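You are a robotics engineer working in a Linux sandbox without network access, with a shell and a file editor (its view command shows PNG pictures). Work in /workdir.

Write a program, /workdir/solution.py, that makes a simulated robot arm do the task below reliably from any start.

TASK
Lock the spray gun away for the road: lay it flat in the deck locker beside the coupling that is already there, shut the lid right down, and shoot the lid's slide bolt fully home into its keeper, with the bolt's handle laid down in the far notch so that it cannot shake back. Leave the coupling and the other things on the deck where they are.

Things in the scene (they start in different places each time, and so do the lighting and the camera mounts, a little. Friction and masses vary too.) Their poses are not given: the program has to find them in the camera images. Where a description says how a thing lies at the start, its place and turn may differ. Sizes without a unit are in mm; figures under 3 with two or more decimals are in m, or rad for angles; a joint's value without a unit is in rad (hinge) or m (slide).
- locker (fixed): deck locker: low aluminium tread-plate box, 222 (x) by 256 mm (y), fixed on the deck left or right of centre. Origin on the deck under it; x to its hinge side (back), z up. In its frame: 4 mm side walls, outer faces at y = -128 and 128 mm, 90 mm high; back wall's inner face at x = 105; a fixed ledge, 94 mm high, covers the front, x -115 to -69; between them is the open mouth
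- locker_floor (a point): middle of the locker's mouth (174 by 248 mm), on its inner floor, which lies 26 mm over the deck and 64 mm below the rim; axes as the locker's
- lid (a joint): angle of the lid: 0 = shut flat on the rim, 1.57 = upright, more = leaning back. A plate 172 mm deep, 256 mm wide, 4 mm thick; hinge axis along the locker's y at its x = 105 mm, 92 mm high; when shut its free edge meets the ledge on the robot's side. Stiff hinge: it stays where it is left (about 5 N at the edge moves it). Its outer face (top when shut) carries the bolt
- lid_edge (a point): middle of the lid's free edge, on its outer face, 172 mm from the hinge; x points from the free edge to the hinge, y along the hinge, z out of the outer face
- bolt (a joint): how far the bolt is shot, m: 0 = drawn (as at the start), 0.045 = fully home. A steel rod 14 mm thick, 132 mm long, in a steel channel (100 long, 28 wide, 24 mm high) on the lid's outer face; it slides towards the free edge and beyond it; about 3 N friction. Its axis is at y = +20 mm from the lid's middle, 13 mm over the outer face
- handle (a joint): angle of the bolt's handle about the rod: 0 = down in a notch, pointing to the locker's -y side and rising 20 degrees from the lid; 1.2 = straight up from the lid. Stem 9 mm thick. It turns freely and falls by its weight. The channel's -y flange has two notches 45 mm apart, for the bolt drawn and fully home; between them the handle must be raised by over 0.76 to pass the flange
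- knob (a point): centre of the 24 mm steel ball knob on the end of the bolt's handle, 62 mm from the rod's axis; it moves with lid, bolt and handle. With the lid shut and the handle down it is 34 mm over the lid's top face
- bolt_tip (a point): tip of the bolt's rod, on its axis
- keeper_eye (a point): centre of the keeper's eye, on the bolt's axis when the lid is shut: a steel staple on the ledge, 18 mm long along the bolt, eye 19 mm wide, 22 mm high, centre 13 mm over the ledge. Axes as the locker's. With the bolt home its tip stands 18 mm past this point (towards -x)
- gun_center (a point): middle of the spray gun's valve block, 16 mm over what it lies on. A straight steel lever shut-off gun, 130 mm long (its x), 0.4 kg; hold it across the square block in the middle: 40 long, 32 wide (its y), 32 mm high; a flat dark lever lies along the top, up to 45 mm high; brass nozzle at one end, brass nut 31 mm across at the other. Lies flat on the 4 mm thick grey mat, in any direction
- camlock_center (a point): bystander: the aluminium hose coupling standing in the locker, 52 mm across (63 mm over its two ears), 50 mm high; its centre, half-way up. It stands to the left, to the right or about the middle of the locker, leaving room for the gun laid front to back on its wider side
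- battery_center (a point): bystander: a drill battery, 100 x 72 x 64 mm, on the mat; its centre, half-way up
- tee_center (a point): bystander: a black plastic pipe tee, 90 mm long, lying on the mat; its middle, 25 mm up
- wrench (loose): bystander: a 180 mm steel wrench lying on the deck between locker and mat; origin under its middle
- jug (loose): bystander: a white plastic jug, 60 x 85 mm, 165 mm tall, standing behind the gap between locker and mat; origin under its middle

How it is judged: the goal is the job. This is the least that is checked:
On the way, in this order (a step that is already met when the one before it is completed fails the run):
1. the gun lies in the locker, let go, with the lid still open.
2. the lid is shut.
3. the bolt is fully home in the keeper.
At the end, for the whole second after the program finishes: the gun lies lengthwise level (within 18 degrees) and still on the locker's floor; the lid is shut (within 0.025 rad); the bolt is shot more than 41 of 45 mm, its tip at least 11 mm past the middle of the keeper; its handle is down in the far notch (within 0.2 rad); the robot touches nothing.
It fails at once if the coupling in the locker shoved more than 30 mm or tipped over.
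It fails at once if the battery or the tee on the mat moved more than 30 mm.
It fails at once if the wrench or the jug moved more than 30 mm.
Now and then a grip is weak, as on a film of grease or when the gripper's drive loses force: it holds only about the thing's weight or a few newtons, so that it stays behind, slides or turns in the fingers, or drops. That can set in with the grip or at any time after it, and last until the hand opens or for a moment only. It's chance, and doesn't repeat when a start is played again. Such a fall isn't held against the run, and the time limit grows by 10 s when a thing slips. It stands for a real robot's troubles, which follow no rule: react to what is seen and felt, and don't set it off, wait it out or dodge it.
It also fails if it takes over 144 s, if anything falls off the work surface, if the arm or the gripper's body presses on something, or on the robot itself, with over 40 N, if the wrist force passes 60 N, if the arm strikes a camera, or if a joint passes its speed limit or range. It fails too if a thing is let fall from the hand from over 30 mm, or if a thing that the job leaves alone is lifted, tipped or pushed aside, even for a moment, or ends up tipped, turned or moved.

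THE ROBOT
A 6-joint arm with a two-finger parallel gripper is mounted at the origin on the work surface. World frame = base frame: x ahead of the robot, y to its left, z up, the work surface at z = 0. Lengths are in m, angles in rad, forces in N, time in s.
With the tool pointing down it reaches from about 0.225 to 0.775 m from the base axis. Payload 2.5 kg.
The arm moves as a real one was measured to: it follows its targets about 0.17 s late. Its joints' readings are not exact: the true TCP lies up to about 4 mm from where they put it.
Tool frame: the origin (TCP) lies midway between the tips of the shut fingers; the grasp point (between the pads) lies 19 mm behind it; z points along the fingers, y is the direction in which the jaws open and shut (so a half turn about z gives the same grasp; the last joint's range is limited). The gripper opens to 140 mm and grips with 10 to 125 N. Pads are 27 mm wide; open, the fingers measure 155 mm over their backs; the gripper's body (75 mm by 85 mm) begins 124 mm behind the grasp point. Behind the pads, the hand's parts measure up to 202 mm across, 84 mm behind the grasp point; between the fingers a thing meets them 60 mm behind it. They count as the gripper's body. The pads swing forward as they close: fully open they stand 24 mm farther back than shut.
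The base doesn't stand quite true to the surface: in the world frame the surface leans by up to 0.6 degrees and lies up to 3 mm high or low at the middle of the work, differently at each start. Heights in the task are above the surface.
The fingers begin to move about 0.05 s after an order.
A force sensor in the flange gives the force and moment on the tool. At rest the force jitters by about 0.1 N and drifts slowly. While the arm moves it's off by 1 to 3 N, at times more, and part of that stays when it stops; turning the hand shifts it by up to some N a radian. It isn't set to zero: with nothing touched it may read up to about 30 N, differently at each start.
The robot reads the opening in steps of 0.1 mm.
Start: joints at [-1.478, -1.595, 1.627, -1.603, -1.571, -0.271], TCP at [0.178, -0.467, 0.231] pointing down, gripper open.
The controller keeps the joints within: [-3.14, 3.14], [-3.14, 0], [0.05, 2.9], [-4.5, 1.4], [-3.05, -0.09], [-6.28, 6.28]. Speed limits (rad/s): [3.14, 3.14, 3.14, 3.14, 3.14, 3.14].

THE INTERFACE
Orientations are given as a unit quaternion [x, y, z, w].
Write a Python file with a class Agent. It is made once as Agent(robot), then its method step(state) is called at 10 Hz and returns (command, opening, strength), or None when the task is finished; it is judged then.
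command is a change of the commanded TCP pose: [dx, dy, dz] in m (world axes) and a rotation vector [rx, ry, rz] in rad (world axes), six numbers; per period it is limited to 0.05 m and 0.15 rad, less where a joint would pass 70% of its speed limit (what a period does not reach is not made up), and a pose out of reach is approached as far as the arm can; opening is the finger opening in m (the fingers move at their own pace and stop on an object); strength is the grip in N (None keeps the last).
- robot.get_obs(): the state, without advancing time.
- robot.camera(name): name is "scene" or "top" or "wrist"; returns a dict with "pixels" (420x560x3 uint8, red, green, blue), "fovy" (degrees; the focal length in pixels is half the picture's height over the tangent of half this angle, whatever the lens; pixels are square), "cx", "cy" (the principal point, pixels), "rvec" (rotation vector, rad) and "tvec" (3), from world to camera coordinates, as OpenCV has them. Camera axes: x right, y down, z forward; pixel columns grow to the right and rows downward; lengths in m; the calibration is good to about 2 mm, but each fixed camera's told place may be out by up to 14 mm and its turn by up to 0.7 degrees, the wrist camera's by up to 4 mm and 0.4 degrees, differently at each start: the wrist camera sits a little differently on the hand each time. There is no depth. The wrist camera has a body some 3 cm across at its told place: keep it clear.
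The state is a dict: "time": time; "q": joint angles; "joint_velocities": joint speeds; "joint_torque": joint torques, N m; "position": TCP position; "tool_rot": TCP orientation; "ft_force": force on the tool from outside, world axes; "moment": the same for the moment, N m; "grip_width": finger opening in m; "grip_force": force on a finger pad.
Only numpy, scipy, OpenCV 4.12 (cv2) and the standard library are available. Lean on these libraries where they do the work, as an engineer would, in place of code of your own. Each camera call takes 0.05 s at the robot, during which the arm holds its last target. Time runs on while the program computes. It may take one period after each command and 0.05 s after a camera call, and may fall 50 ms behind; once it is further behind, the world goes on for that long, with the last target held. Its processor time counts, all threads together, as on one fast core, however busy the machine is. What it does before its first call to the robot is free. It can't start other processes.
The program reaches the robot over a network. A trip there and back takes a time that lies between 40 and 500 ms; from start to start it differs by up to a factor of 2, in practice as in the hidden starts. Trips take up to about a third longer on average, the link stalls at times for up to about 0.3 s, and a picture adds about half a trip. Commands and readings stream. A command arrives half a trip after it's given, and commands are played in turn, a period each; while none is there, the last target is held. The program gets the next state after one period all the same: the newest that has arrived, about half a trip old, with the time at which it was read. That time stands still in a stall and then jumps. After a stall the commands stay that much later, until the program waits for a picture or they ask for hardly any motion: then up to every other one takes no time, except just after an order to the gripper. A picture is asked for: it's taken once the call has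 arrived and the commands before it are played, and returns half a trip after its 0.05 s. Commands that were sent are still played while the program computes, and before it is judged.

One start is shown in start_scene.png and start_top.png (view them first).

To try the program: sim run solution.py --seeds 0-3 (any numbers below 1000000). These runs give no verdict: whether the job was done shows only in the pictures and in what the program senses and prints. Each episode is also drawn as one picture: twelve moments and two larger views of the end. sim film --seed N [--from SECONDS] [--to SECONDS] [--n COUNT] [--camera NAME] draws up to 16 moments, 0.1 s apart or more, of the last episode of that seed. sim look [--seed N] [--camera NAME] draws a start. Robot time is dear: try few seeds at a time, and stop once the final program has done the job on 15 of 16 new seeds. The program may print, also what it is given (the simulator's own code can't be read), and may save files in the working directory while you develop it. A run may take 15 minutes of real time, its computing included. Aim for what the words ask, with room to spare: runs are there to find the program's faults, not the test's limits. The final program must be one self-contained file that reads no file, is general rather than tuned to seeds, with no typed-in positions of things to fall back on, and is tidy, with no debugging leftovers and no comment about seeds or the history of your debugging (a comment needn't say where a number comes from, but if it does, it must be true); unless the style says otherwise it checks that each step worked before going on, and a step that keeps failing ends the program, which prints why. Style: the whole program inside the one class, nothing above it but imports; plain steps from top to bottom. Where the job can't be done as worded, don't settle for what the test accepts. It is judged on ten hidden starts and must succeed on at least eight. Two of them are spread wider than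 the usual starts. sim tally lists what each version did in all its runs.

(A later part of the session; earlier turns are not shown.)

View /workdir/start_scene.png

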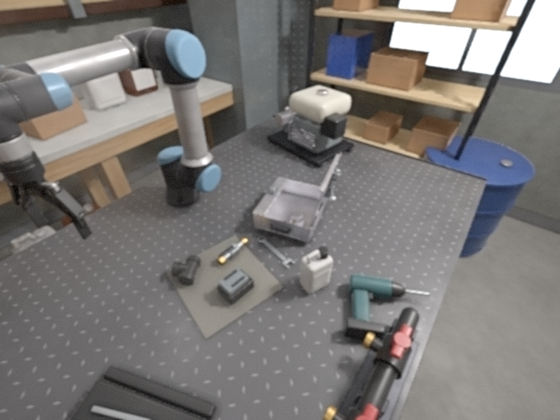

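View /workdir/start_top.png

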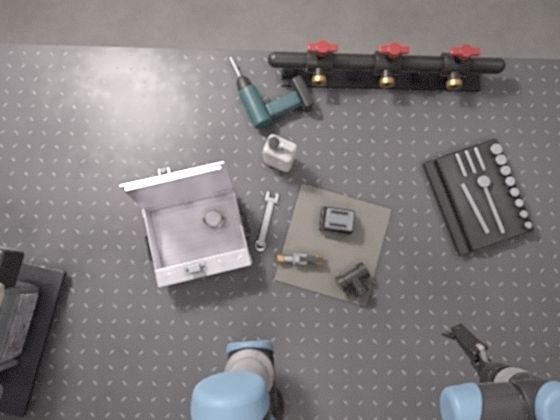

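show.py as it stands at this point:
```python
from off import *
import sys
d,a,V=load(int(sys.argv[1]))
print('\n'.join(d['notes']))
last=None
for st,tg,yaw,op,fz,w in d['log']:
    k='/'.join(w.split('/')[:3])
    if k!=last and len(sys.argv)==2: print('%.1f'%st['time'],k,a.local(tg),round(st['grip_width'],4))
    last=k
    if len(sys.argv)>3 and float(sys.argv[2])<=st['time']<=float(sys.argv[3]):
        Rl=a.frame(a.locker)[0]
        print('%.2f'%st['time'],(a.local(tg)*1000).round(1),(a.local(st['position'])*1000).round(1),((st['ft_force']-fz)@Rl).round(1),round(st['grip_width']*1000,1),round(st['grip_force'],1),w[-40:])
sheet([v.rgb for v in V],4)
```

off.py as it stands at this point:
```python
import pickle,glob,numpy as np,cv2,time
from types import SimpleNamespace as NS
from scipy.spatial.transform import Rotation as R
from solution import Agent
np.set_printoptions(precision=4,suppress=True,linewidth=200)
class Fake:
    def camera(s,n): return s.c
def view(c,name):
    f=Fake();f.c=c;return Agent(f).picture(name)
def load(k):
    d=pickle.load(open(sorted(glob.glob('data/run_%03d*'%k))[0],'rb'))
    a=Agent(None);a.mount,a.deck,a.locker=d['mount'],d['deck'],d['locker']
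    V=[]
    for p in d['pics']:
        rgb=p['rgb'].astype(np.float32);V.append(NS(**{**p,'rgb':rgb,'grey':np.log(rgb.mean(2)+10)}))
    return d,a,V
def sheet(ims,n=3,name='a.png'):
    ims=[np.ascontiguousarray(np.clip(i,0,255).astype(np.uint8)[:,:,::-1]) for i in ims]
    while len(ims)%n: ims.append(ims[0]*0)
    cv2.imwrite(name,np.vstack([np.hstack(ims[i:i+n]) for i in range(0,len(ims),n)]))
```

```bash
cd /workdir; python3 show.py 0 21.8 25.3 | grep -v -E 'find_|tri|stowed'; echo;  python3 show.py 0 36.4 39.3 | grep -v -E 'find_|tri|stowed'; echo; python3 show.py 0 50 53 | grep -v -E 'find_|tri|stowed'; echo; python3 show.py 0 60 82 | grep -v -E 'find_|tri|stowed|locate'
python3 - <<'E'
from off import *
d,a,V=load(0)
o=[]
for v in V[-3:]:
  for z in (.094,.128):
    f,_=a.plan_view(v,v.rgb,a.world([0,0,z]),a.locker[2],.13,.0004)
    f=np.ascontiguousarray(f)
    for k in range(-6,7): 
        cv2.line(f,(325+50*k,0),(325+50*k,15 if k else 40),(255,0,0));cv2.line(f,(0,325+50*k),(15 if k else 40,325+50*k),(255,0,0))
    o.append(f)
sheet(o[0::2]+o[1::2],3)
E
```

View /workdir/a.png

```text
0.0 survey_from_above [ 0.6259 -0.2258  0.025 ] 
10.1 calibrate 41 (array([-0.0026, -0.0034,  0.0014,  0.0021,  0.0044, -0.0014]), array([0.0037, 0.0002, 0.0052]))
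10.1 fit_locker True (array([ 0.4368,  0.2883, -0.2641]), [(np.int64(75), np.float64(0.04)), (np.int64(56), np.float64(-1.13)), (np.int64(47), np.float64(-1.27))])
21.93 [ 314.5 -440.6   13. ] [ 314.5 -440.6   31.4] [-0.  -0.2  0.3] 58.0 0.0 stow_gun/pick_gun/creep
22.02 [ 314.5 -440.6   13. ] [ 314.5 -440.6   27.9] [-0.2 -0.4 -0.5] 58.0 0.0 stow_gun/pick_gun/creep
22.12 [ 314.5 -440.6   13. ] [ 314.5 -440.6   24.4] [ 0.  -0.8 -0.7] 58.0 0.0 stow_gun/pick_gun/creep
22.12 [ 314.5 -440.6   13. ] [ 314.5 -440.6   24.4] [ 0.  -0.8 -0.7] 58.0 0.0 stow_gun/pick_gun/creep
22.15 [ 314.5 -440.6   13. ] [ 314.5 -440.6   23.5] [-0.3 -0.3 -1.1] 58.0 0.0 stow_gun/pick_gun/creep
22.41 [ 314.5 -440.6   13. ] [ 314.5 -440.6   15. ] [ 0.3 -0.  -1. ] 58.0 0.0 stow_gun/pick_gun/creep
22.49 [ 314.5 -440.6   13. ] [ 314.5 -440.6   13.7] [-0.1 -0.2 -1. ] 58.0 0.0 stow_gun/pick_gun/creep
22.61 [ 314.5 -440.6   13. ] [ 314.5 -440.6   13.2] [-0.4 -0.4 -0.7] 58.0 0.0 stow_gun/pick_gun/grip
22.72 [ 314.5 -440.6   13. ] [ 314.5 -440.6   13. ] [ 0.2 -0.6 -0.6] 58.0 0.0 stow_gun/pick_gun/grip
22.82 [ 314.5 -440.6   13. ] [ 314.5 -440.6   13. ] [ 0.3  0.1 -1.3] 58.0 0.0 stow_gun/pick_gun/grip
22.93 [ 314.5 -440.6   13. ] [ 314.5 -440.7   13. ] [ 0.4 -0.1 -0.6] 58.0 0.0 stow_gun/pick_gun/grip
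23.00 [ 314.5 -440.6   13. ] [ 314.5 -440.7   13. ] [ 0.3 -0.4 -0.8] 58.0 0.0 stow_gun/pick_gun/grip
23.10 [ 314.5 -440.6   13. ] [ 314.5 -440.6   13. ] [ 0.1 -0.2 -1. ] 50.1 0.0 stow_gun/pick_gun/grip
23.17 [ 314.5 -440.6   13. ] [ 314.6 -440.6   13. ] [8.3 3.2 1.4] 33.7 3.7 stow_gun/pick_gun/grip
23.26 [ 314.5 -440.6   13. ] [ 314.7 -440.7   13.3] [-0.5 -0.1  2. ] 30.9 25.9 stow_gun/pick_gun/grip
23.33 [ 314.5 -440.6   13. ] [ 314.7 -440.7   13.3] [-0.7  0.1  1.7] 30.9 25.9 stow_gun/pick_gun/grip
23.52 [ 314.5 -440.6   16.7] [ 314.7 -440.7   13.2] [-0.8 -0.1  1.8] 30.9 25.9 stow_gun/pick_gun/move/follow
23.59 [ 314.5 -440.6   24.1] [ 314.7 -440.7   13.2] [-0.3 -0.1  1.7] 30.9 25.9 stow_gun/pick_gun/move/follow
23.68 [ 314.5 -440.5   35.1] [ 314.7 -440.7   13.2] [-0.7 -0.5  1.7] 30.9 25.9 stow_gun/pick_gun/move/follow
23.77 [ 314.5 -440.5   49.9] [ 314.7 -440.7   13.2] [-0.6 -0.2  1.4] 30.9 25.9 stow_gun/pick_gun/move/follow
23.90 [ 314.5 -440.4   68.3] [ 314.7 -440.7   13.2] [-0.6  0.1  1.6] 30.9 25.9 stow_gun/pick_gun/move/follow
23.99 [ 314.4 -440.3   86.8] [ 314.7 -440.7   13.3] [ 0.  -0.3  0. ] 30.9 25.8 stow_gun/pick_gun/move/follow
24.06 [ 314.4 -440.2  105.2] [ 314.4 -440.6   13.5] [-0.2 -0.3 -4.5] 30.9 25.3 stow_gun/pick_gun/move/follow
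24.06 [ 314.4 -440.1  123.7] [ 314.4 -440.6   13.5] [-0.2 -0.3 -4.5] 30.9 25.3 stow_gun/pick_gun/move/follow
24.32 [ 314.4 -440.   142.1] [ 314.2 -440.5   28.9] [-0.1 -1.1 -2.9] 30.4 24.5 stow_gun/pick_gun/move/follow
24.38 [ 314.4 -439.9  160.5] [ 314.3 -440.5   35.6] [-1.2 -1.  -3.9] 29.5 24.3 stow_gun/pick_gun/move/follow
24.44 [ 314.3 -439.8  175.3] [ 314.7 -440.6   42. ] [ 1.3 -1.9 -1.6] 15.4 27.0 stow_gun/pick_gun/move/follow
24.60 [ 314.3 -439.8  186.4] [ 314.3 -440.4   53.2] [-0.3 -0.2 -2.1] 0.0 0.0 stow_gun/pick_gun/move/follow
24.73 [ 314.3 -439.7  193.7] [ 314.5 -440.4   71.3] [-2.1 -0.8 -1.5] 0.0 0.0 stow_gun/pick_gun/move/follow
24.81 [ 314.3 -439.7  197.4] [ 314.7 -440.3   85.9] [-1.  -0.6 -1.8] 0.0 0.0 stow_gun/pick_gun/move/follow
24.87 [ 314.3 -439.7  197.4] [ 314.7 -440.3   96.4] [-0.6 -0.4 -2.1] 0.0 0.0 stow_gun/carry_gun/travel/arrive/settle
25.01 [ 314.3 -439.7  197.4] [ 314.8 -440.2  122.3] [-0.5 -1.8 -1.6] 0.0 0.0 stow_gun/carry_gun/travel/arrive/settle
25.11 [ 314.3 -439.7  197.4] [ 314.8 -440.1  140.7] [ 0.3 -0.4 -2.4] 0.0 0.0 stow_gun/carry_gun/travel/arrive/settle
25.21 [ 314.3 -439.7  197.4] [ 314.8 -440.   158.1] [ 0.3 -0.9 -0.4] 0.0 0.0 stow_gun/carry_gun/travel/arrive/settle

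0.0 survey_from_above [ 0.6259 -0.2258  0.025 ] 
10.1 calibrate 41 (array([-0.0026, -0.0034,  0.0014,  0.0021,  0.0044, -0.0014]), array([0.0037, 0.0002, 0.0052]))
10.1 fit_locker True (array([ 0.4368,  0.2883, -0.2641]), [(np.int64(75), np.float64(0.04)), (np.int64(56), np.float64(-1.13)), (np.int64(47), np.float64(-1.27))])
36.45 [ 313.6 -442.1   13. ] [ 313.6 -442.1   14.4] [-0.7 -0.2 -0.3] 58.0 0.0 stow_gun/pick_gun/creep
36.62 [ 313.6 -442.1   13. ] [ 313.6 -442.1   13.2] [-0.9  0.4  0.4] 58.0 0.0 stow_gun/pick_gun/grip
36.72 [ 313.6 -442.1   13. ] [ 313.6 -442.1   13.1] [-0.8  0.2  0.3] 58.0 0.0 stow_gun/pick_gun/grip
36.81 [ 313.6 -442.1   13. ] [ 313.6 -442.1   13. ] [-0.6 -0.1  0.2] 58.0 0.0 stow_gun/pick_gun/grip
36.91 [ 313.6 -442.1   13. ] [ 313.6 -442.1   13. ] [-0.4  0.3  0.2] 58.0 0.0 stow_gun/pick_gun/grip
37.01 [ 313.6 -442.1   13. ] [ 313.6 -442.1   13. ] [-0.5  0.4  0.2] 58.0 0.0 stow_gun/pick_gun/grip
37.07 [ 313.6 -442.1   13. ] [ 313.6 -442.1   13. ] [-0.5  0.3  0.5] 58.0 0.0 stow_gun/pick_gun/grip
37.17 [ 313.6 -442.1   13. ] [ 313.6 -442.1   13. ] [-0.7  0.2  0.4] 35.6 0.0 stow_gun/pick_gun/grip
37.21 [ 313.6 -442.1   13. ] [ 313.9 -442.2   13.4] [ 2.2 -2.  -1.8] 30.9 25.3 stow_gun/pick_gun/grip
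37.31 [ 313.6 -442.1   13. ] [ 313.8 -442.2   13.3] [-0.1 -0.4  2.8] 30.9 25.8 stow_gun/pick_gun/grip
37.46 [ 313.6 -442.1   13. ] [ 313.8 -442.2   13.2] [-0.2 -0.5  3. ] 30.9 25.8 stow_gun/pick_gun/grip
37.61 [ 313.6 -442.1   13. ] [ 313.8 -442.2   13.2] [-0.2 -0.7  1.8] 31.2 17.0 stow_gun/pick_gun/grip
37.70 [ 313.6 -442.1   16.7] [ 313.8 -442.2   13.2] [-0.1 -0.8  1.6] 31.2 16.9 stow_gun/pick_gun/move/follow
37.81 [ 313.6 -442.1   24.1] [ 313.8 -442.2   13.2] [-0.2 -0.7  1.9] 31.2 16.9 stow_gun/pick_gun/move/follow
37.91 [ 313.6 -442.    35.1] [ 313.8 -442.2   13.2] [ 0.1 -0.9  1.8] 31.2 16.9 stow_gun/pick_gun/move/follow
38.00 [ 313.6 -442.    49.9] [ 313.8 -442.2   13.2] [ 0.3 -0.5  1.9] 31.2 16.9 stow_gun/pick_gun/move/follow
38.12 [ 313.6 -441.9   68.3] [ 313.6 -442.1   13.3] [ 0.1 -0.9 -1.6] 31.2 16.6 stow_gun/pick_gun/move/follow
38.20 [ 313.6 -441.8   86.8] [ 313.5 -442.1   14.7] [ 1.  -0.8 -0.8] 31.2 16.1 stow_gun/pick_gun/move/follow
38.21 [ 313.5 -441.7  105.2] [ 313.5 -442.1   14.9] [ 1.2 -0.7 -1.4] 31.2 16.0 stow_gun/pick_gun/move/follow
38.31 [ 313.5 -441.6  123.7] [ 313.5 -442.1   19.2] [ 0.7  0.3 -2.7] 31.2 14.5 stow_gun/pick_gun/move/follow
38.51 [ 313.5 -441.5  142.1] [ 313.6 -442.    37.8] [-0.4 -0.6  0.3] 23.5 0.0 stow_gun/pick_gun/move/follow
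38.61 [ 313.5 -441.4  160.6] [ 313.6 -442.    50.4] [-1.2  0.1 -1.8] 1.9 0.0 stow_gun/pick_gun/move/follow
38.68 [ 313.4 -441.3  175.3] [ 313.7 -441.9   62.2] [ 0.9  0.5 -0.8] 0.0 0.0 stow_gun/pick_gun/move/follow
38.77 [ 313.4 -441.3  186.4] [ 313.8 -441.9   78.1] [ 0.4  0.1 -0.7] 0.0 0.0 stow_gun/pick_gun/move/follow
38.81 [ 313.4 -441.2  193.8] [ 313.8 -441.9   84.1] [-0.3  0.1 -0.7] 0.0 0.0 stow_gun/pick_gun/move/follow
38.98 [ 313.4 -441.2  197.4] [ 313.9 -441.7  116.2] [ 0.   1.5 -0.8] 0.0 0.0 stow_gun/pick_gun/move/follow
39.08 [ 313.4 -441.2  197.4] [ 313.9 -441.6  134.6] [-0.5  1.1 -0.3] 0.0 0.0 stow_gun/carry_gun/travel/arrive/settle
39.18 [ 313.4 -441.2  197.4] [ 313.9 -441.6  151.5] [-1.6  0.  -0.3] 0.0 0.0 stow_gun/carry_gun/travel/arrive/settle
39.29 [ 313.4 -441.2  197.4] [ 313.8 -441.5  166.8] [-0.2 -0.2 -0.6] 0.0 0.0 stow_gun/carry_gun/travel/arrive/settle

0.0 survey_from_above [ 0.6259 -0.2258  0.025 ] 
10.1 calibrate 41 (array([-0.0026, -0.0034,  0.0014,  0.0021,  0.0044, -0.0014]), array([0.0037, 0.0002, 0.0052]))
10.1 fit_locker True (array([ 0.4368,  0.2883, -0.2641]), [(np.int64(75), np.float64(0.04)), (np.int64(56), np.float64(-1.13)), (np.int64(47), np.float64(-1.27))])
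50.07 [ 312.5 -442.4   13. ] [ 312.5 -442.4   15. ] [ 0.6  0.7 -0.8] 58.0 0.0 stow_gun/pick_gun/creep
50.17 [ 312.5 -442.4   13. ] [ 312.5 -442.4   13.6] [ 0.5  0.4 -0.6] 58.0 0.0 stow_gun/pick_gun/creep
50.25 [ 312.5 -442.4   13. ] [ 312.5 -442.4   13.2] [ 0.7 -0.  -0. ] 58.0 0.0 stow_gun/pick_gun/grip
50.37 [ 312.5 -442.4   13. ] [ 312.5 -442.4   13.1] [0.6 0.1 0.2] 58.0 0.0 stow_gun/pick_gun/grip
50.46 [ 312.5 -442.4   13. ] [ 312.5 -442.4   13. ] [ 0.3  0.1 -0.1] 58.0 0.0 stow_gun/pick_gun/grip
50.54 [ 312.5 -442.4   13. ] [ 312.5 -442.4   13. ] [ 0.7  0.  -0.2] 58.0 0.0 stow_gun/pick_gun/grip
50.65 [ 312.5 -442.4   13. ] [ 312.5 -442.4   13. ] [ 0.6  0.4 -0.2] 58.0 0.0 stow_gun/pick_gun/grip
50.73 [ 312.5 -442.4   13. ] [ 312.5 -442.4   13. ] [ 0.2  0.  -0.1] 55.7 0.0 stow_gun/pick_gun/grip
50.85 [ 312.5 -442.4   13. ] [ 312.7 -442.4   13.3] [3.5 1.9 1. ] 30.9 25.3 stow_gun/pick_gun/grip
50.98 [ 312.5 -442.4   13. ] [ 312.7 -442.4   13.3] [0.2 0.4 1.7] 30.9 25.8 stow_gun/pick_gun/grip
51.07 [ 312.5 -442.4   16.7] [ 312.7 -442.4   13.3] [0.1 0.3 2. ] 30.9 25.8 stow_gun/pick_gun/move/follow
51.17 [ 312.5 -442.3   24.1] [ 312.7 -442.4   13.3] [0.2 0.3 1.5] 30.9 25.8 stow_gun/pick_gun/move/follow
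51.27 [ 312.5 -442.3   35.1] [ 312.7 -442.4   13.3] [0.2 0.2 2. ] 30.9 25.8 stow_gun/pick_gun/move/follow
51.35 [ 312.5 -442.2   49.9] [ 312.7 -442.4   13.3] [0.4 0.2 1.7] 30.9 25.8 stow_gun/pick_gun/move/follow
51.45 [ 312.5 -442.1   68.3] [ 312.7 -442.4   13.3] [0.1 0.4 2. ] 30.9 25.8 stow_gun/pick_gun/move/follow
51.52 [ 312.4 -442.    86.8] [ 312.7 -442.4   13.3] [0.9 0.1 0.8] 30.9 25.7 stow_gun/pick_gun/move/follow
51.66 [ 312.4 -441.9  105.2] [ 312.1 -442.3   14.9] [ 0.4 -0.2 -5.9] 30.9 25.3 stow_gun/pick_gun/move/follow
51.76 [ 312.4 -441.8  123.7] [ 312.1 -442.2   20. ] [ 0.1 -0.2 -5.4] 30.9 25.3 stow_gun/pick_gun/move/follow
51.86 [ 312.4 -441.7  142.1] [ 312.1 -442.2   28.7] [-0.1 -0.8 -5.9] 30.9 25.3 stow_gun/pick_gun/move/follow
51.89 [ 312.3 -441.7  160.6] [ 312.1 -442.2   32.4] [-0.8 -0.4 -5.6] 30.9 25.3 stow_gun/pick_gun/move/follow
51.99 [ 312.3 -441.6  175.3] [ 312.2 -442.2   46. ] [ 0.7 -0.6 -4.4] 30.9 25.3 stow_gun/pick_gun/move/follow
52.10 [ 312.3 -441.5  186.4] [ 312.4 -442.1   64.1] [ 0.2  0.3 -4.8] 30.9 25.3 stow_gun/pick_gun/move/follow
52.23 [ 312.3 -441.5  193.8] [ 312.5 -442.    86.6] [-0.2  1.  -5.4] 30.9 25.3 stow_gun/pick_gun/move/follow
52.33 [ 312.3 -441.5  197.4] [ 312.5 -441.9  105. ] [-0.4 -0.7 -4.9] 30.9 25.3 stow_gun/pick_gun/move/follow
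52.42 [ 308.9 -439.2  197.5] [ 312.5 -441.9  123.4] [ 0.4 -1.  -4.1] 30.9 25.3 stow_gun/carry_gun/travel/follow
52.58 [ 302.1 -434.5  197.5] [ 312.6 -441.8  149.8] [ 0.7 -1.1 -4. ] 30.9 25.3 stow_gun/carry_gun/travel/follow
52.65 [ 291.9 -427.6  197.7] [ 312.5 -441.7  160.6] [ 1.   0.4 -4.5] 30.9 25.3 stow_gun/carry_gun/travel/follow
52.73 [ 278.3 -418.4  197.8] [ 312.4 -441.6  171.8] [ 0.8  0.1 -4.7] 30.9 25.3 stow_gun/carry_gun/travel/follow
52.83 [ 261.4 -406.8  198. ] [ 312.4 -441.5  182.9] [ 1.2 -0.3 -4.4] 30.9 25.3 stow_gun/carry_gun/travel/follow
52.98 [ 241.  -393.   198.2] [ 312.2 -441.4  192.9] [ 0.6 -0.6 -3.5] 30.9 25.3 stow_gun/carry_gun/travel/follow

0.0 survey_from_above [ 0.6259 -0.2258  0.025 ] 
10.1 calibrate 41 (array([-0.0026, -0.0034,  0.0014,  0.0021,  0.0044, -0.0014]), array([0.0037, 0.0002, 0.0052]))
10.1 fit_locker True (array([ 0.4368,  0.2883, -0.2641]), [(np.int64(75), np.float64(0.04)), (np.int64(56), np.float64(-1.13)), (np.int64(47), np.float64(-1.27))])
60.17 [ 18.  -66.   39.4] [ 17.7 -66.1  40.2] [ 0.7  0.1 -0.5] 30.9 25.3 stow_gun/lay_gun/creep
60.23 [ 18.  -66.   38.8] [ 17.7 -66.1  39.9] [-0.1  0.8 -0.1] 30.9 25.3 stow_gun/lay_gun/creep
60.36 [ 18.  -66.   38.2] [ 17.7 -66.1  39.7] [ 0.3  0.4 -0.1] 30.9 25.3 stow_gun/lay_gun/creep
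60.46 [ 18.  -66.   37.6] [ 17.7 -66.1  39.7] [-0.2  0.7 -0. ] 30.9 25.3 stow_gun/lay_gun/creep
60.51 [ 18. -66.  37.] [ 17.7 -66.1  39.7] [0.1 0.6 0.1] 30.9 25.3 stow_gun/lay_gun/creep
60.61 [ 18.  -66.   36.4] [ 17.7 -66.1  39.7] [ 0.3  0.4 -0.3] 30.9 25.3 stow_gun/lay_gun/creep
60.75 [ 18.  -66.   35.8] [ 17.7 -66.1  39.4] [ 0.4 -0.  -0. ] 30.9 25.3 stow_gun/lay_gun/creep
60.85 [ 18.  -66.   35.2] [ 17.7 -66.1  38.9] [ 0.3 -0.1 -0.3] 30.9 25.3 stow_gun/lay_gun/creep
60.97 [ 18.  -66.   34.6] [ 17.7 -66.1  38.3] [ 0.4  0.2 -0.1] 30.9 25.3 stow_gun/lay_gun/creep
61.07 [ 18. -66.  34.] [ 17.7 -66.1  37.8] [ 0.5 -0.1 -0.2] 30.9 25.3 stow_gun/lay_gun/creep
61.17 [ 18.  -66.   33.4] [ 17.7 -66.1  37.2] [ 0.3 -0.   0.2] 30.9 25.3 stow_gun/lay_gun/creep
61.27 [ 18.  -66.   32.8] [ 17.7 -66.1  36.5] [ 0.9 -0.  -0.4] 30.9 25.3 stow_gun/lay_gun/creep
61.37 [ 18.  -66.   32.2] [ 17.7 -66.1  36. ] [0.5 0.2 0.4] 30.9 25.3 stow_gun/lay_gun/creep
61.48 [ 18.  -66.   31.6] [ 17.7 -66.1  35.3] [-0.2  0.3  0.6] 30.9 25.3 stow_gun/lay_gun/creep
61.58 [ 18.  -66.   34.9] [ 17.9 -66.1  34.9] [-1.1 -0.1  5.2] 30.9 25.7 stow_gun/lay_gun/creep
61.67 [ 18.  -66.   34.9] [ 18.2 -65.9  34.7] [-2.2 -0.7 12.5] 30.9 26.4 stow_gun/lay_gun/grip
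61.73 [ 18.  -66.   34.9] [ 18.4 -65.7  34.7] [-2.9 -0.8 16.5] 30.9 26.8 stow_gun/lay_gun/grip
61.83 [ 18.  -66.   34.9] [ 18.8 -65.5  34.6] [-4.1 -1.  24. ] 30.9 27.5 stow_gun/lay_gun/grip
61.97 [ 18.  -66.   34.9] [ 19.2 -65.3  34.4] [-5.6 -1.5 34.6] 30.9 28.5 stow_gun/lay_gun/grip
62.02 [ 18.  -66.   34.9] [ 19.4 -65.1  34.4] [-5.5 -1.6 36.6] 30.9 28.5 stow_gun/lay_gun/grip
62.12 [ 18.  -66.   34.9] [ 19.5 -65.1  34.5] [ 0.5  1.7 21.6] 30.9 27.3 stow_gun/lay_gun/grip
62.27 [ 18.  -66.   42.9] [ 18.  -66.   34.4] [-0.6  0.1  3.8] 51.8 0.0 stow_gun/lay_gun/move/follow
62.27 [ 18.  -65.9  58.9] [ 18.  -66.   34.4] [-0.2  0.3  3.8] 51.9 0.0 stow_gun/lay_gun/move/follow
62.44 [ 17.9 -65.8  83. ] [ 18.  -66.   34.8] [-0.3  0.1  4. ] 52.0 0.0 stow_gun/lay_gun/move/follow
62.54 [ 17.9 -65.6 115. ] [ 18.  -66.   34.9] [-0.7 -0.1  3.7] 52.0 0.0 stow_gun/lay_gun/move/follow
62.61 [ 17.9 -65.4 147.1] [ 18.  -66.   34.9] [-0.4  0.1  3.7] 52.0 0.0 stow_gun/lay_gun/move/follow
62.71 [ 17.8 -65.3 171.1] [ 18.  -66.   34.9] [-0.4  0.   3.4] 52.0 0.0 stow_gun/lay_gun/move/follow
62.85 [ 17.8 -65.2 187.2] [ 17.8 -66.1  37.7] [-0.   0.1  2.1] 52.0 0.0 stow_gun/lay_gun/move/follow
62.97 [ 17.8 -65.2 195.2] [ 17.9 -66.   48.7] [-0.9  0.9  1.9] 52.0 0.0 stow_gun/lay_gun/move/follow
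66.54 [ 27.2 -64.5 315.2] [ 19.  -63.8 315.1] [0.1 0.2 3.5] 140.0 0.0 shut_lid/travel/follow
67.24 [ 42.7 -66.  315.2] [ 19.5 -63.7 315.2] [-0.2 -0.1  3.3] 140.0 0.0 shut_lid/travel/follow
67.34 [ 65.8 -68.4 315.3] [ 19.5 -63.7 315.2] [-0.2  0.1  3.3] 140.0 0.0 shut_lid/travel/follow
67.38 [ 96.7 -71.6 315.3] [ 19.5 -63.7 315.2] [-0.2 -0.   3. ] 140.0 0.0 shut_lid/travel/follow
67.47 [127.6 -74.8 315.4] [ 19.5 -63.7 315.2] [-0.1  0.4  3.2] 140.0 0.0 shut_lid/travel/follow
67.63 [150.8 -77.2 315.4] [ 23.2 -64.  315.3] [-0.6  0.6  2.9] 109.3 0.0 shut_lid/travel/follow
67.75 [166.2 -78.8 315.4] [ 31.6 -64.8 315.4] [-1.6 -0.2  4. ] 80.2 0.0 shut_lid/travel/follow
67.85 [173.9 -79.5 315.5] [ 46.7 -66.2 315.6] [-1.   0.9  3.6] 55.1 0.0 shut_lid/travel/follow
67.94 [173.9 -79.5 315.5] [ 66.3 -68.  315.8] [-0.4 -0.6  4.5] 32.2 0.0 shut_lid/travel/arrive/settle
68.04 [173.9 -79.5 315.5] [ 92.2 -70.5 316. ] [-0.9  0.7  3.9] 7.3 0.0 shut_lid/travel/arrive/settle
68.12 [173.9 -79.5 315.5] [115.1 -72.9 316. ] [ 0.1 -0.3  3.8] 0.0 0.0 shut_lid/travel/arrive/settle
68.22 [173.9 -79.5 315.5] [138.4 -75.5 315.7] [-1.2  0.   3.3] 0.0 0.0 shut_lid/travel/arrive/settle
68.30 [173.9 -79.5 315.5] [151.9 -77.  315.6] [-0.3  0.1  2.9] 0.0 0.0 shut_lid/travel/arrive/settle
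68.45 [173.9 -79.5 315.5] [168.7 -79.  315.3] [0.4 0.1 3.6] 0.0 0.0 shut_lid/travel/arrive/settle
68.53 [173.9 -79.5 315.5] [171.9 -79.4 315.3] [-0.1 -0.   3.6] 0.0 0.0 shut_lid/travel/arrive/settle
68.63 [173.9 -79.5 315.5] [173.4 -79.5 315.4] [-0.2 -0.6  3.6] 0.0 0.0 shut_lid/travel/arrive/settle
68.67 [173.9 -79.6 310.5] [173.6 -79.5 315.4] [-0.4 -0.6  3.9] 0.0 0.0 shut_lid/move/follow
68.78 [173.9 -79.6 300.5] [173.8 -79.5 315.4] [-0.7 -0.4  3.6] 0.0 0.0 shut_lid/move/follow
68.92 [174.  -79.7 285.6] [173.9 -79.5 315.4] [-0.7  0.2  3.9] 0.0 0.0 shut_lid/move/follow
69.03 [174.  -79.8 270.7] [173.9 -79.5 315.4] [-0.8  0.1  3.2] 0.0 0.0 shut_lid/move/follow
69.08 [174.  -79.8 255.8] [173.9 -79.5 315.5] [-1.3  0.1  3.8] 0.0 0.0 shut_lid/move/follow
69.17 [174.  -79.9 240.9] [173.9 -79.5 315.4] [-1.  -0.2  3.8] 0.0 0.0 shut_lid/move/follow
69.34 [174.  -80.  230.9] [174.1 -79.5 311. ] [-0.9  0.4  4.7] 0.0 0.0 shut_lid/move/follow
69.41 [174. -80. 226.] [174.1 -79.5 306.1] [-0.3  0.1  4.6] 0.0 0.0 shut_lid/move/follow
69.55 [174. -80. 226.] [174.2 -79.6 289.4] [0.3 0.5 4.3] 0.0 0.0 shut_lid/move/arrive/settle
69.63 [174. -80. 226.] [174.2 -79.7 278.4] [-0.2 -0.6  4.2] 0.0 0.0 shut_lid/move/arrive/settle
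69.72 [174. -80. 226.] [174.3 -79.7 267.2] [0.  0.6 4.8] 0.0 0.0 shut_lid/move/arrive/settle
69.85 [174. -80. 226.] [174.2 -79.8 248.5] [ 0.5 -0.2  3.4] 0.0 0.0 shut_lid/move/arrive/settle
69.92 [174. -80. 226.] [174.1 -79.9 240.5] [0.9 0.2 4.5] 0.0 0.0 shut_lid/move/arrive/settle
69.99 [174. -80. 226.] [174.  -80.  233.6] [-0.1  0.6  3.7] 0.0 0.0 shut_lid/move/arrive/settle
70.12 [174. -80. 226.] [174.  -80.  227.8] [0.4 0.9 3.3] 0.0 0.0 shut_lid/move/arrive/settle
70.24 [174. -80. 226.] [174.  -80.  226.4] [ 0.3 -0.4  4.1] 0.0 0.0 shut_lid/zero_force
70.35 [174. -80. 226.] [174.  -80.  226.1] [-0.1 -0.1  3.7] 0.0 0.0 shut_lid/zero_force
70.45 [174. -80. 226.] [174. -80. 226.] [0.2 0.2 4.4] 0.0 0.0 shut_lid/zero_force
70.51 [173.1 -80.  226.3] [174. -80. 226.] [0.1 0.1 0.1] 0.0 0.0 shut_lid/follow
70.61 [171.2 -80.  227. ] [174. -80. 226.] [0.  0.  0.2] 0.0 0.0 shut_lid/follow
70.72 [168.4 -80.  228.1] [174. -80. 226.] [-0.1 -0.2  0.1] 0.0 0.0 shut_lid/follow
70.83 [164.7 -80.  229.4] [174. -80. 226.] [-0.1  0.2 -0. ] 0.0 0.0 shut_lid/follow
70.94 [159.9 -80.  231. ] [174. -80. 226.] [ 0.   0.1 -0. ] 0.0 0.0 shut_lid/follow
71.04 [154.1 -80.  232.6] [173.9 -80.  226. ] [ 0.2 -0.1 -0.2] 0.0 0.0 shut_lid/follow
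71.04 [148.3 -80.  233.9] [173.9 -80.  226. ] [ 0.2 -0.1 -0.2] 0.0 0.0 shut_lid/follow
71.14 [142.4 -80.  235. ] [173.3 -80.  226.2] [-0.5  0.  -0.4] 0.0 0.0 shut_lid/follow
71.33 [136.5 -80.  235.9] [170.1 -80.  227.4] [ 0.3  0.3 -0.2] 0.0 0.0 shut_lid/follow
71.42 [130.5 -80.  236.5] [167.1 -80.  228.5] [1.2 0.3 0.1] 0.0 0.0 shut_lid/follow
71.50 [124.5 -80.  236.8] [164.1 -80.  229.5] [ 0.5  0.3 -0.1] 0.0 0.0 shut_lid/follow
71.60 [118.5 -80.  237. ] [159.3 -80.  231. ] [-0.1  0.1 -0.1] 0.0 0.0 shut_lid/follow
71.73 [112.6 -80.  236.9] [152. -80. 233.] [0.5 0.1 0. ] 0.0 0.0 shut_lid/follow
71.78 [106.6 -80.  236.5] [149.6 -80.  233.5] [ 0.8  0.  -0.3] 0.0 0.0 shut_lid/follow
71.88 [100.6 -80.  235.9] [144.2 -80.  234.6] [ 5.8  0.9 -4.6] 0.0 2.5 shut_lid/follow
72.03 [ 94.7 -80.  235. ] [135.3 -80.  235.7] [ 5.1  0.8 -4.8] 0.0 2.5 shut_lid/follow
72.12 [ 88.8 -80.  233.9] [129.4 -80.  236.3] [ 5.6  0.7 -5.4] 0.0 2.5 shut_lid/follow
72.22 [ 83.  -80.  232.5] [123.4 -80.  236.6] [ 5.4  1.4 -4.5] 0.0 2.5 shut_lid/follow
72.35 [ 77.2 -80.  231. ] [116.  -80.  236.7] [ 6.6  0.3 -6. ] 0.0 2.8 shut_lid/follow
72.45 [ 71.5 -80.  229.2] [110.1 -80.  236.4] [ 6.8  1.5 -4.9] 0.0 2.8 shut_lid/follow
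72.54 [ 65.8 -80.  227.1] [104.9 -80.  236.1] [ 6.4  1.2 -4. ] 0.0 2.7 shut_lid/follow
72.59 [ 60.3 -80.  224.8] [102.4 -80.  235.9] [ 6.1  0.3 -4.6] 0.0 2.6 shut_lid/follow
72.69 [ 54.9 -80.  222.3] [ 97.  -80.  235.1] [ 5.1  1.5 -4. ] 0.0 2.6 shut_lid/follow
72.78 [ 49.5 -80.  219.5] [ 92.2 -80.  234.3] [ 6.6  1.2 -4.1] 0.0 2.5 shut_lid/follow
72.90 [ 44.3 -80.  216.6] [ 85.  -80.  232.8] [ 5.5  1.8 -3.9] 0.0 2.4 shut_lid/follow
73.00 [ 39.3 -80.  213.4] [ 79.2 -80.  231.3] [ 6.5  1.  -4.2] 0.0 2.3 shut_lid/follow
73.10 [ 34.3 -80.  210. ] [ 73.5 -80.  229.6] [ 5.9  1.4 -2.2] 0.0 2.2 shut_lid/follow
73.24 [ 29.5 -80.  206.5] [ 65.5 -80.  226.7] [ 5.3  1.4 -2.1] 0.0 2.1 shut_lid/follow
73.35 [ 24.8 -80.  202.7] [ 59.5 -80.  224.2] [ 4.9 -0.6 -1.9] 0.0 2.0 shut_lid/follow
73.43 [ 20.3 -80.  198.7] [ 55.  -80.  222.1] [ 4.9  0.2 -1. ] 0.0 1.9 shut_lid/follow
73.53 [ 16.  -80.  194.6] [ 50.1 -79.9 219.6] [ 5.6  0.6 -1.4] 0.0 1.8 shut_lid/follow
73.63 [ 11.9 -80.  190.2] [ 44.5 -79.9 216.4] [4.6 0.3 0.1] 0.0 1.7 shut_lid/follow
73.72 [  7.9 -80.  185.7] [ 40.2 -79.9 213.8] [4.7 1.  0.6] 0.0 1.7 shut_lid/follow
73.74 [  4.1 -80.  181.1] [ 39.  -79.9 212.9] [ 4.7  2.  -0. ] 0.0 1.6 shut_lid/follow
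73.84 [  0.5 -80.  176.3] [ 34.  -79.9 209.5] [ 3.9  1.5 -0.3] 0.0 1.6 shut_lid/follow
73.99 [ -2.9 -80.  171.4] [ 26.9 -79.9 204.1] [3.9 0.9 0.4] 0.0 1.5 shut_lid/follow
74.11 [ -6.  -80.  166.3] [ 21.6 -79.9 199.5] [3.7 1.1 0.4] 0.0 1.4 shut_lid/follow
74.25 [ -9.  -80.  161.1] [ 15.5 -79.9 193.6] [3.3 0.4 0.5] 0.0 1.3 shut_lid/follow
74.31 [-11.7 -80.  155.7] [ 13.1 -79.9 191.1] [3.1 0.9 0.1] 0.0 1.2 shut_lid/follow
74.38 [-14.2 -80.  150.3] [ 10.  -79.9 187.7] [ 2.5 -0.   0.6] 0.0 1.2 shut_lid/follow
74.53 [-16.5 -80.  144.8] [  4.6 -79.9 181.2] [1.3 1.4 1.8] 0.0 1.1 shut_lid/follow
74.57 [-18.6 -80.  139.1] [  3.1 -79.9 179.2] [2.  1.2 1.6] 0.0 1.1 shut_lid/follow
74.64 [-20.5 -80.  133.4] [  0.4 -79.9 175.6] [3.4 0.8 1.1] 0.0 1.0 shut_lid/follow
74.83 [-22.1 -80.  127.7] [ -5.2 -79.8 167.1] [1.5 1.2 1. ] 0.0 0.9 shut_lid/follow
74.91 [-23.4 -80.  121.8] [ -7.1 -79.8 163.8] [1.7 1.4 0.7] 0.0 0.9 shut_lid/follow
75.02 [-24.3 -80.  116.9] [-10.1 -79.8 158.4] [1.2 1.1 0.8] 0.0 0.8 shut_lid/follow
75.12 [-25. -80. 113.] [-12.7 -79.8 153.1] [0.8 2.5 0.8] 0.0 0.8 shut_lid/follow
75.25 [-25.4 -80.  110. ] [-15.9 -79.8 145.7] [0.  1.3 1.5] 0.0 0.7 shut_lid/follow
75.30 [-25.6 -80.  108. ] [-17.  -79.8 142.9] [0.3 1.  1.3] 0.0 0.7 shut_lid/follow
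75.40 [-25.7 -80.  107. ] [-19.  -79.8 137.3] [1.  1.6 1.8] 0.0 0.7 shut_lid/follow
75.55 [-25.7 -80.  107. ] [-21.5 -79.8 128.7] [0.2 1.9 1.2] 0.0 0.6 shut_lid/settle
75.65 [-25.7 -80.  107. ] [-22.9 -79.8 123.1] [0.9 0.7 1.8] 0.0 0.6 shut_lid/settle
75.72 [-25.7 -80.  107. ] [-23.7 -79.8 119.3] [-0.5  1.5  0.9] 0.0 0.6 shut_lid/settle
75.83 [-25.7 -80.  107. ] [-24.5 -79.8 115. ] [-0.2  1.1  1.5] 0.0 0.5 shut_lid/settle
75.95 [-25.7 -80.  107. ] [-25.1 -79.8 111.1] [-0.2  1.3  0.6] 0.0 0.5 shut_lid/settle
76.00 [-25.7 -80.  107. ] [-25.3 -79.9 109.8] [-0.1  1.4  0.7] 0.0 0.5 shut_lid/settle
76.10 [-25.7 -80.  107. ] [-25.5 -79.9 108.2] [0.  1.  1.4] 0.0 0.5 shut_lid/settle
76.25 [-25.7 -80.  106.6] [-25.6 -79.9 107.3] [0.3 1.  0.8] 0.0 0.5 shut_lid/creep
76.35 [-25.8 -80.  106.2] [-25.6 -79.9 107.2] [0.3 1.  1. ] 0.0 0.5 shut_lid/creep
76.43 [-25.8 -80.  105.8] [-25.6 -79.9 107.2] [-0.1  1.3  1.1] 0.0 0.5 shut_lid/creep
76.53 [-25.8 -80.  105.4] [-25.6 -79.9 107.1] [0.3 1.  1. ] 0.0 0.5 shut_lid/creep
76.63 [-25.8 -80.  105. ] [-25.6 -79.9 107.1] [0.1 0.9 0.7] 0.0 0.5 shut_lid/creep
76.73 [-25.8 -80.  104.6] [-25.6 -79.9 107.1] [-0.5  1.   0.8] 0.0 0.5 shut_lid/creep
76.85 [-25.8 -80.  104.2] [-25.6 -79.9 106.8] [-0.2  0.7  0.9] 0.0 0.5 shut_lid/creep
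76.95 [-25.8 -80.  103.8] [-25.7 -79.9 106.4] [-0.5  1.2  0.6] 0.0 0.5 shut_lid/creep
77.03 [-25.8 -80.  103.4] [-25.7 -79.9 106.1] [-0.6  1.1  0.7] 0.0 0.5 shut_lid/creep
77.13 [-25.9 -80.  103. ] [-25.7 -79.9 105.7] [-1.2  0.4  0.9] 0.0 0.5 shut_lid/creep
77.23 [-25.9 -80.  102.6] [-25.8 -79.9 105.3] [-0.9  1.   0.9] 0.0 0.5 shut_lid/creep
77.31 [-25.9 -80.  102.2] [-25.8 -79.9 105. ] [-1.1  0.9  0.9] 0.0 0.5 shut_lid/creep
77.38 [-25.9 -80.  101.8] [-25.8 -79.9 104.7] [-0.7  0.8  0.9] 0.0 0.5 shut_lid/creep
77.46 [-25.9 -80.  101.4] [-25.8 -79.9 104.4] [-0.7  1.2  0.7] 0.0 0.5 shut_lid/creep
77.61 [-25.9 -80.  101. ] [-25.8 -79.9 103.8] [-1.3  0.8  1. ] 0.0 0.5 shut_lid/creep
77.70 [-25.9 -80.  100.6] [-25.9 -79.9 103.5] [-1.   0.8  0.6] 0.0 0.5 shut_lid/creep
77.80 [-25.9 -80.  100.2] [-25.9 -79.9 103.1] [-1.5  0.9  0.8] 0.0 0.5 shut_lid/creep
77.93 [-25.9 -80.   99.8] [-25.9 -79.9 102.5] [-0.4  0.9  1. ] 0.0 0.5 shut_lid/creep
77.97 [-26.  -80.   99.4] [-25.9 -79.9 102.4] [-0.7  0.9  1.4] 0.0 0.5 shut_lid/creep
78.08 [-26. -80.  99.] [-25.9 -79.9 102. ] [-1.2  0.6  0.8] 0.0 0.5 shut_lid/creep
78.25 [-26.  -80.   98.6] [-26.  -79.9 101.3] [-0.8  1.   1.2] 0.0 0.5 shut_lid/creep
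78.35 [-26.  -80.   98.2] [-26.  -79.9 100.9] [-1.1  1.1  1.1] 0.0 0.5 shut_lid/creep
78.40 [-26.  -80.   97.8] [-26.  -79.9 100.7] [-1.1  0.9  0.9] 0.0 0.5 shut_lid/creep
78.50 [-26.  -80.   97.4] [-26.  -79.9 100.3] [-1.6  0.8  0.8] 0.0 0.5 shut_lid/creep
78.63 [-26. -80.  97.] [-26.  -79.9  99.7] [-0.9  0.1  0.9] 0.0 0.5 shut_lid/creep
78.73 [-26.  -80.   96.6] [-26.  -79.9  99.3] [-1.6  0.8  0.8] 0.0 0.5 shut_lid/creep
78.85 [-26.1 -80.   96.2] [-26.  -79.9  98.9] [-1.7  0.8  0.6] 0.0 0.5 shut_lid/creep
78.88 [-26.1 -80.   95.8] [-26.  -79.9  98.8] [-1.4  0.8  0.9] 0.0 0.5 shut_lid/creep
78.88 [-26.1 -80.   95.8] [-26.  -79.9  98.8] [-1.4  0.8  0.9] 0.0 0.5 shut_lid/creep
79.15 [-26.1 -80.   95.4] [-26.1 -79.9  97.7] [-1.3  0.8  0.8] 0.0 0.5 shut_lid/creep
79.25 [-26.1 -80.   95. ] [-26.1 -79.9  97.3] [-1.1  0.4  1.4] 0.0 0.5 shut_lid/creep
79.35 [-26.1 -80.   94.6] [-26.1 -79.9  97.1] [-1.2  0.6  1.2] 0.0 0.5 shut_lid/creep
79.42 [-26.1 -80.   94.2] [-26.1 -79.9  97. ] [-0.7  0.4  1. ] 0.0 0.5 shut_lid/creep
79.46 [-26.1 -80.   93.8] [-26.1 -79.9  96.9] [-1.2  0.7  1.2] 0.0 0.5 shut_lid/creep
79.63 [-26.1 -80.   93.4] [-26.1 -79.9  96.3] [-1.2  0.5  1.2] 0.0 0.5 shut_lid/creep
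79.74 [-26.2 -80.   93. ] [-26.1 -79.9  95.9] [-1.1  0.4  1.6] 0.0 0.5 shut_lid/creep
79.85 [-26.2 -80.   92.6] [-26.1 -79.9  95.5] [-0.8  0.3  1.6] 0.0 0.5 shut_lid/creep
79.92 [-26.2 -80.   92.2] [-26.2 -79.9  95.2] [-0.8  0.3  1.5] 0.0 0.5 shut_lid/creep
80.03 [-26.2 -80.   91.8] [-26.2 -80.   94.8] [-1.   0.1  1.1] 0.0 0.5 shut_lid/creep
80.15 [-26.2 -80.   91.4] [-26.2 -79.9  94.3] [-0.8  0.5  0.6] 0.0 0.5 shut_lid/creep
80.20 [-26.2 -80.   91. ] [-26.2 -80.   94.1] [-0.9  0.2  0.8] 0.0 0.5 shut_lid/creep
80.24 [-26.2 -80.   91. ] [-26.2 -79.9  93.9] [-0.9  0.5  1.1] 0.0 0.5 shut_lid/creep
80.34 [-26.2 -80.   90.6] [-26.2 -80.   93.5] [-1.2  0.6  1. ] 0.0 0.5 shut_lid/creep
80.52 [-26.2 -80.   90.2] [-26.2 -79.9  93.2] [-5.2 -2.  13. ] 0.0 6.4 shut_lid/creep
80.62 [-26.2 -80.   93.1] [-26.1 -79.8  93.1] [-7.5 -3.7 19.9] 0.0 10.0 shut_lid/creep
80.70 [-26.2 -80.   98.4] [-26.1 -79.8  93. ] [-10.1  -4.8  25.6] 0.0 13.0 shut_lid/move/follow
80.80 [-26.2 -80.  109.1] [-26.1 -79.8  92.9] [-12.8  -5.9  33.3] 0.0 16.6 shut_lid/move/follow
80.90 [-26.2 -79.9 125.1] [-26.  -79.8  92.8] [-16.2  -7.9  40.2] 0.0 20.2 shut_lid/move/follow
81.04 [-26.2 -79.8 141.1] [-26.  -79.7  92.7] [-20.  -10.   50.7] 0.0 25.4 shut_lid/move/follow
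81.12 [-26.2 -79.7 157.1] [-26.1 -79.8  92.8] [-15.9  -7.9  38.5] 0.0 19.2 shut_lid/move/follow
81.24 [-26.2 -79.7 167.7] [-26.2 -80.   94.1] [ 0.5  0.4 -0.8] 0.0 0.0 shut_lid/move/follow
81.35 [-26.2 -79.6 173.1] [-26.3 -80.  100. ] [-0.7  0.4 -1.7] 0.0 0.0 shut_lid/move/follow
81.45 [-21.4 -74.7 176. ] [-26.2 -80.  110.6] [-1.2 -0.3 -1.3] 0.0 0.0 shoot_bolt/aim_camera/move/follow
81.53 [-11.8 -64.7 181.9] [-26.1 -79.8 121. ] [-0.7 -0.3 -1.9] 0.0 0.0 shoot_bolt/aim_camera/move/follow
81.62 [  2.7 -49.8 190.7] [-25.9 -79.7 134.9] [-1.9  0.1  0.8] 0.0 0.0 shoot_bolt/aim_camera/move/follow
81.65 [ 22.  -29.9 202.5] [-25.9 -79.6 140.1] [-0.6 -0.6 -0. ] 0.0 0.0 shoot_bolt/aim_camera/move/follow
81.75 [ 36.5 -14.9 211.3] [-25.9 -79.6 153. ] [0.1 0.4 1. ] 0.0 0.0 shoot_bolt/aim_camera/move/follow
81.89 [ 46.2  -5.  217.1] [-26.  -79.4 166.5] [-0.1 -0.8 -0.9] 2.3 0.0 shoot_bolt/aim_camera/move/follow
81.97 [ 51.    0.  220.1] [-24.6 -78.  171.3] [-0.8 -0.4 -0.5] 22.3 0.0 shoot_bolt/aim_camera/move/follow
```

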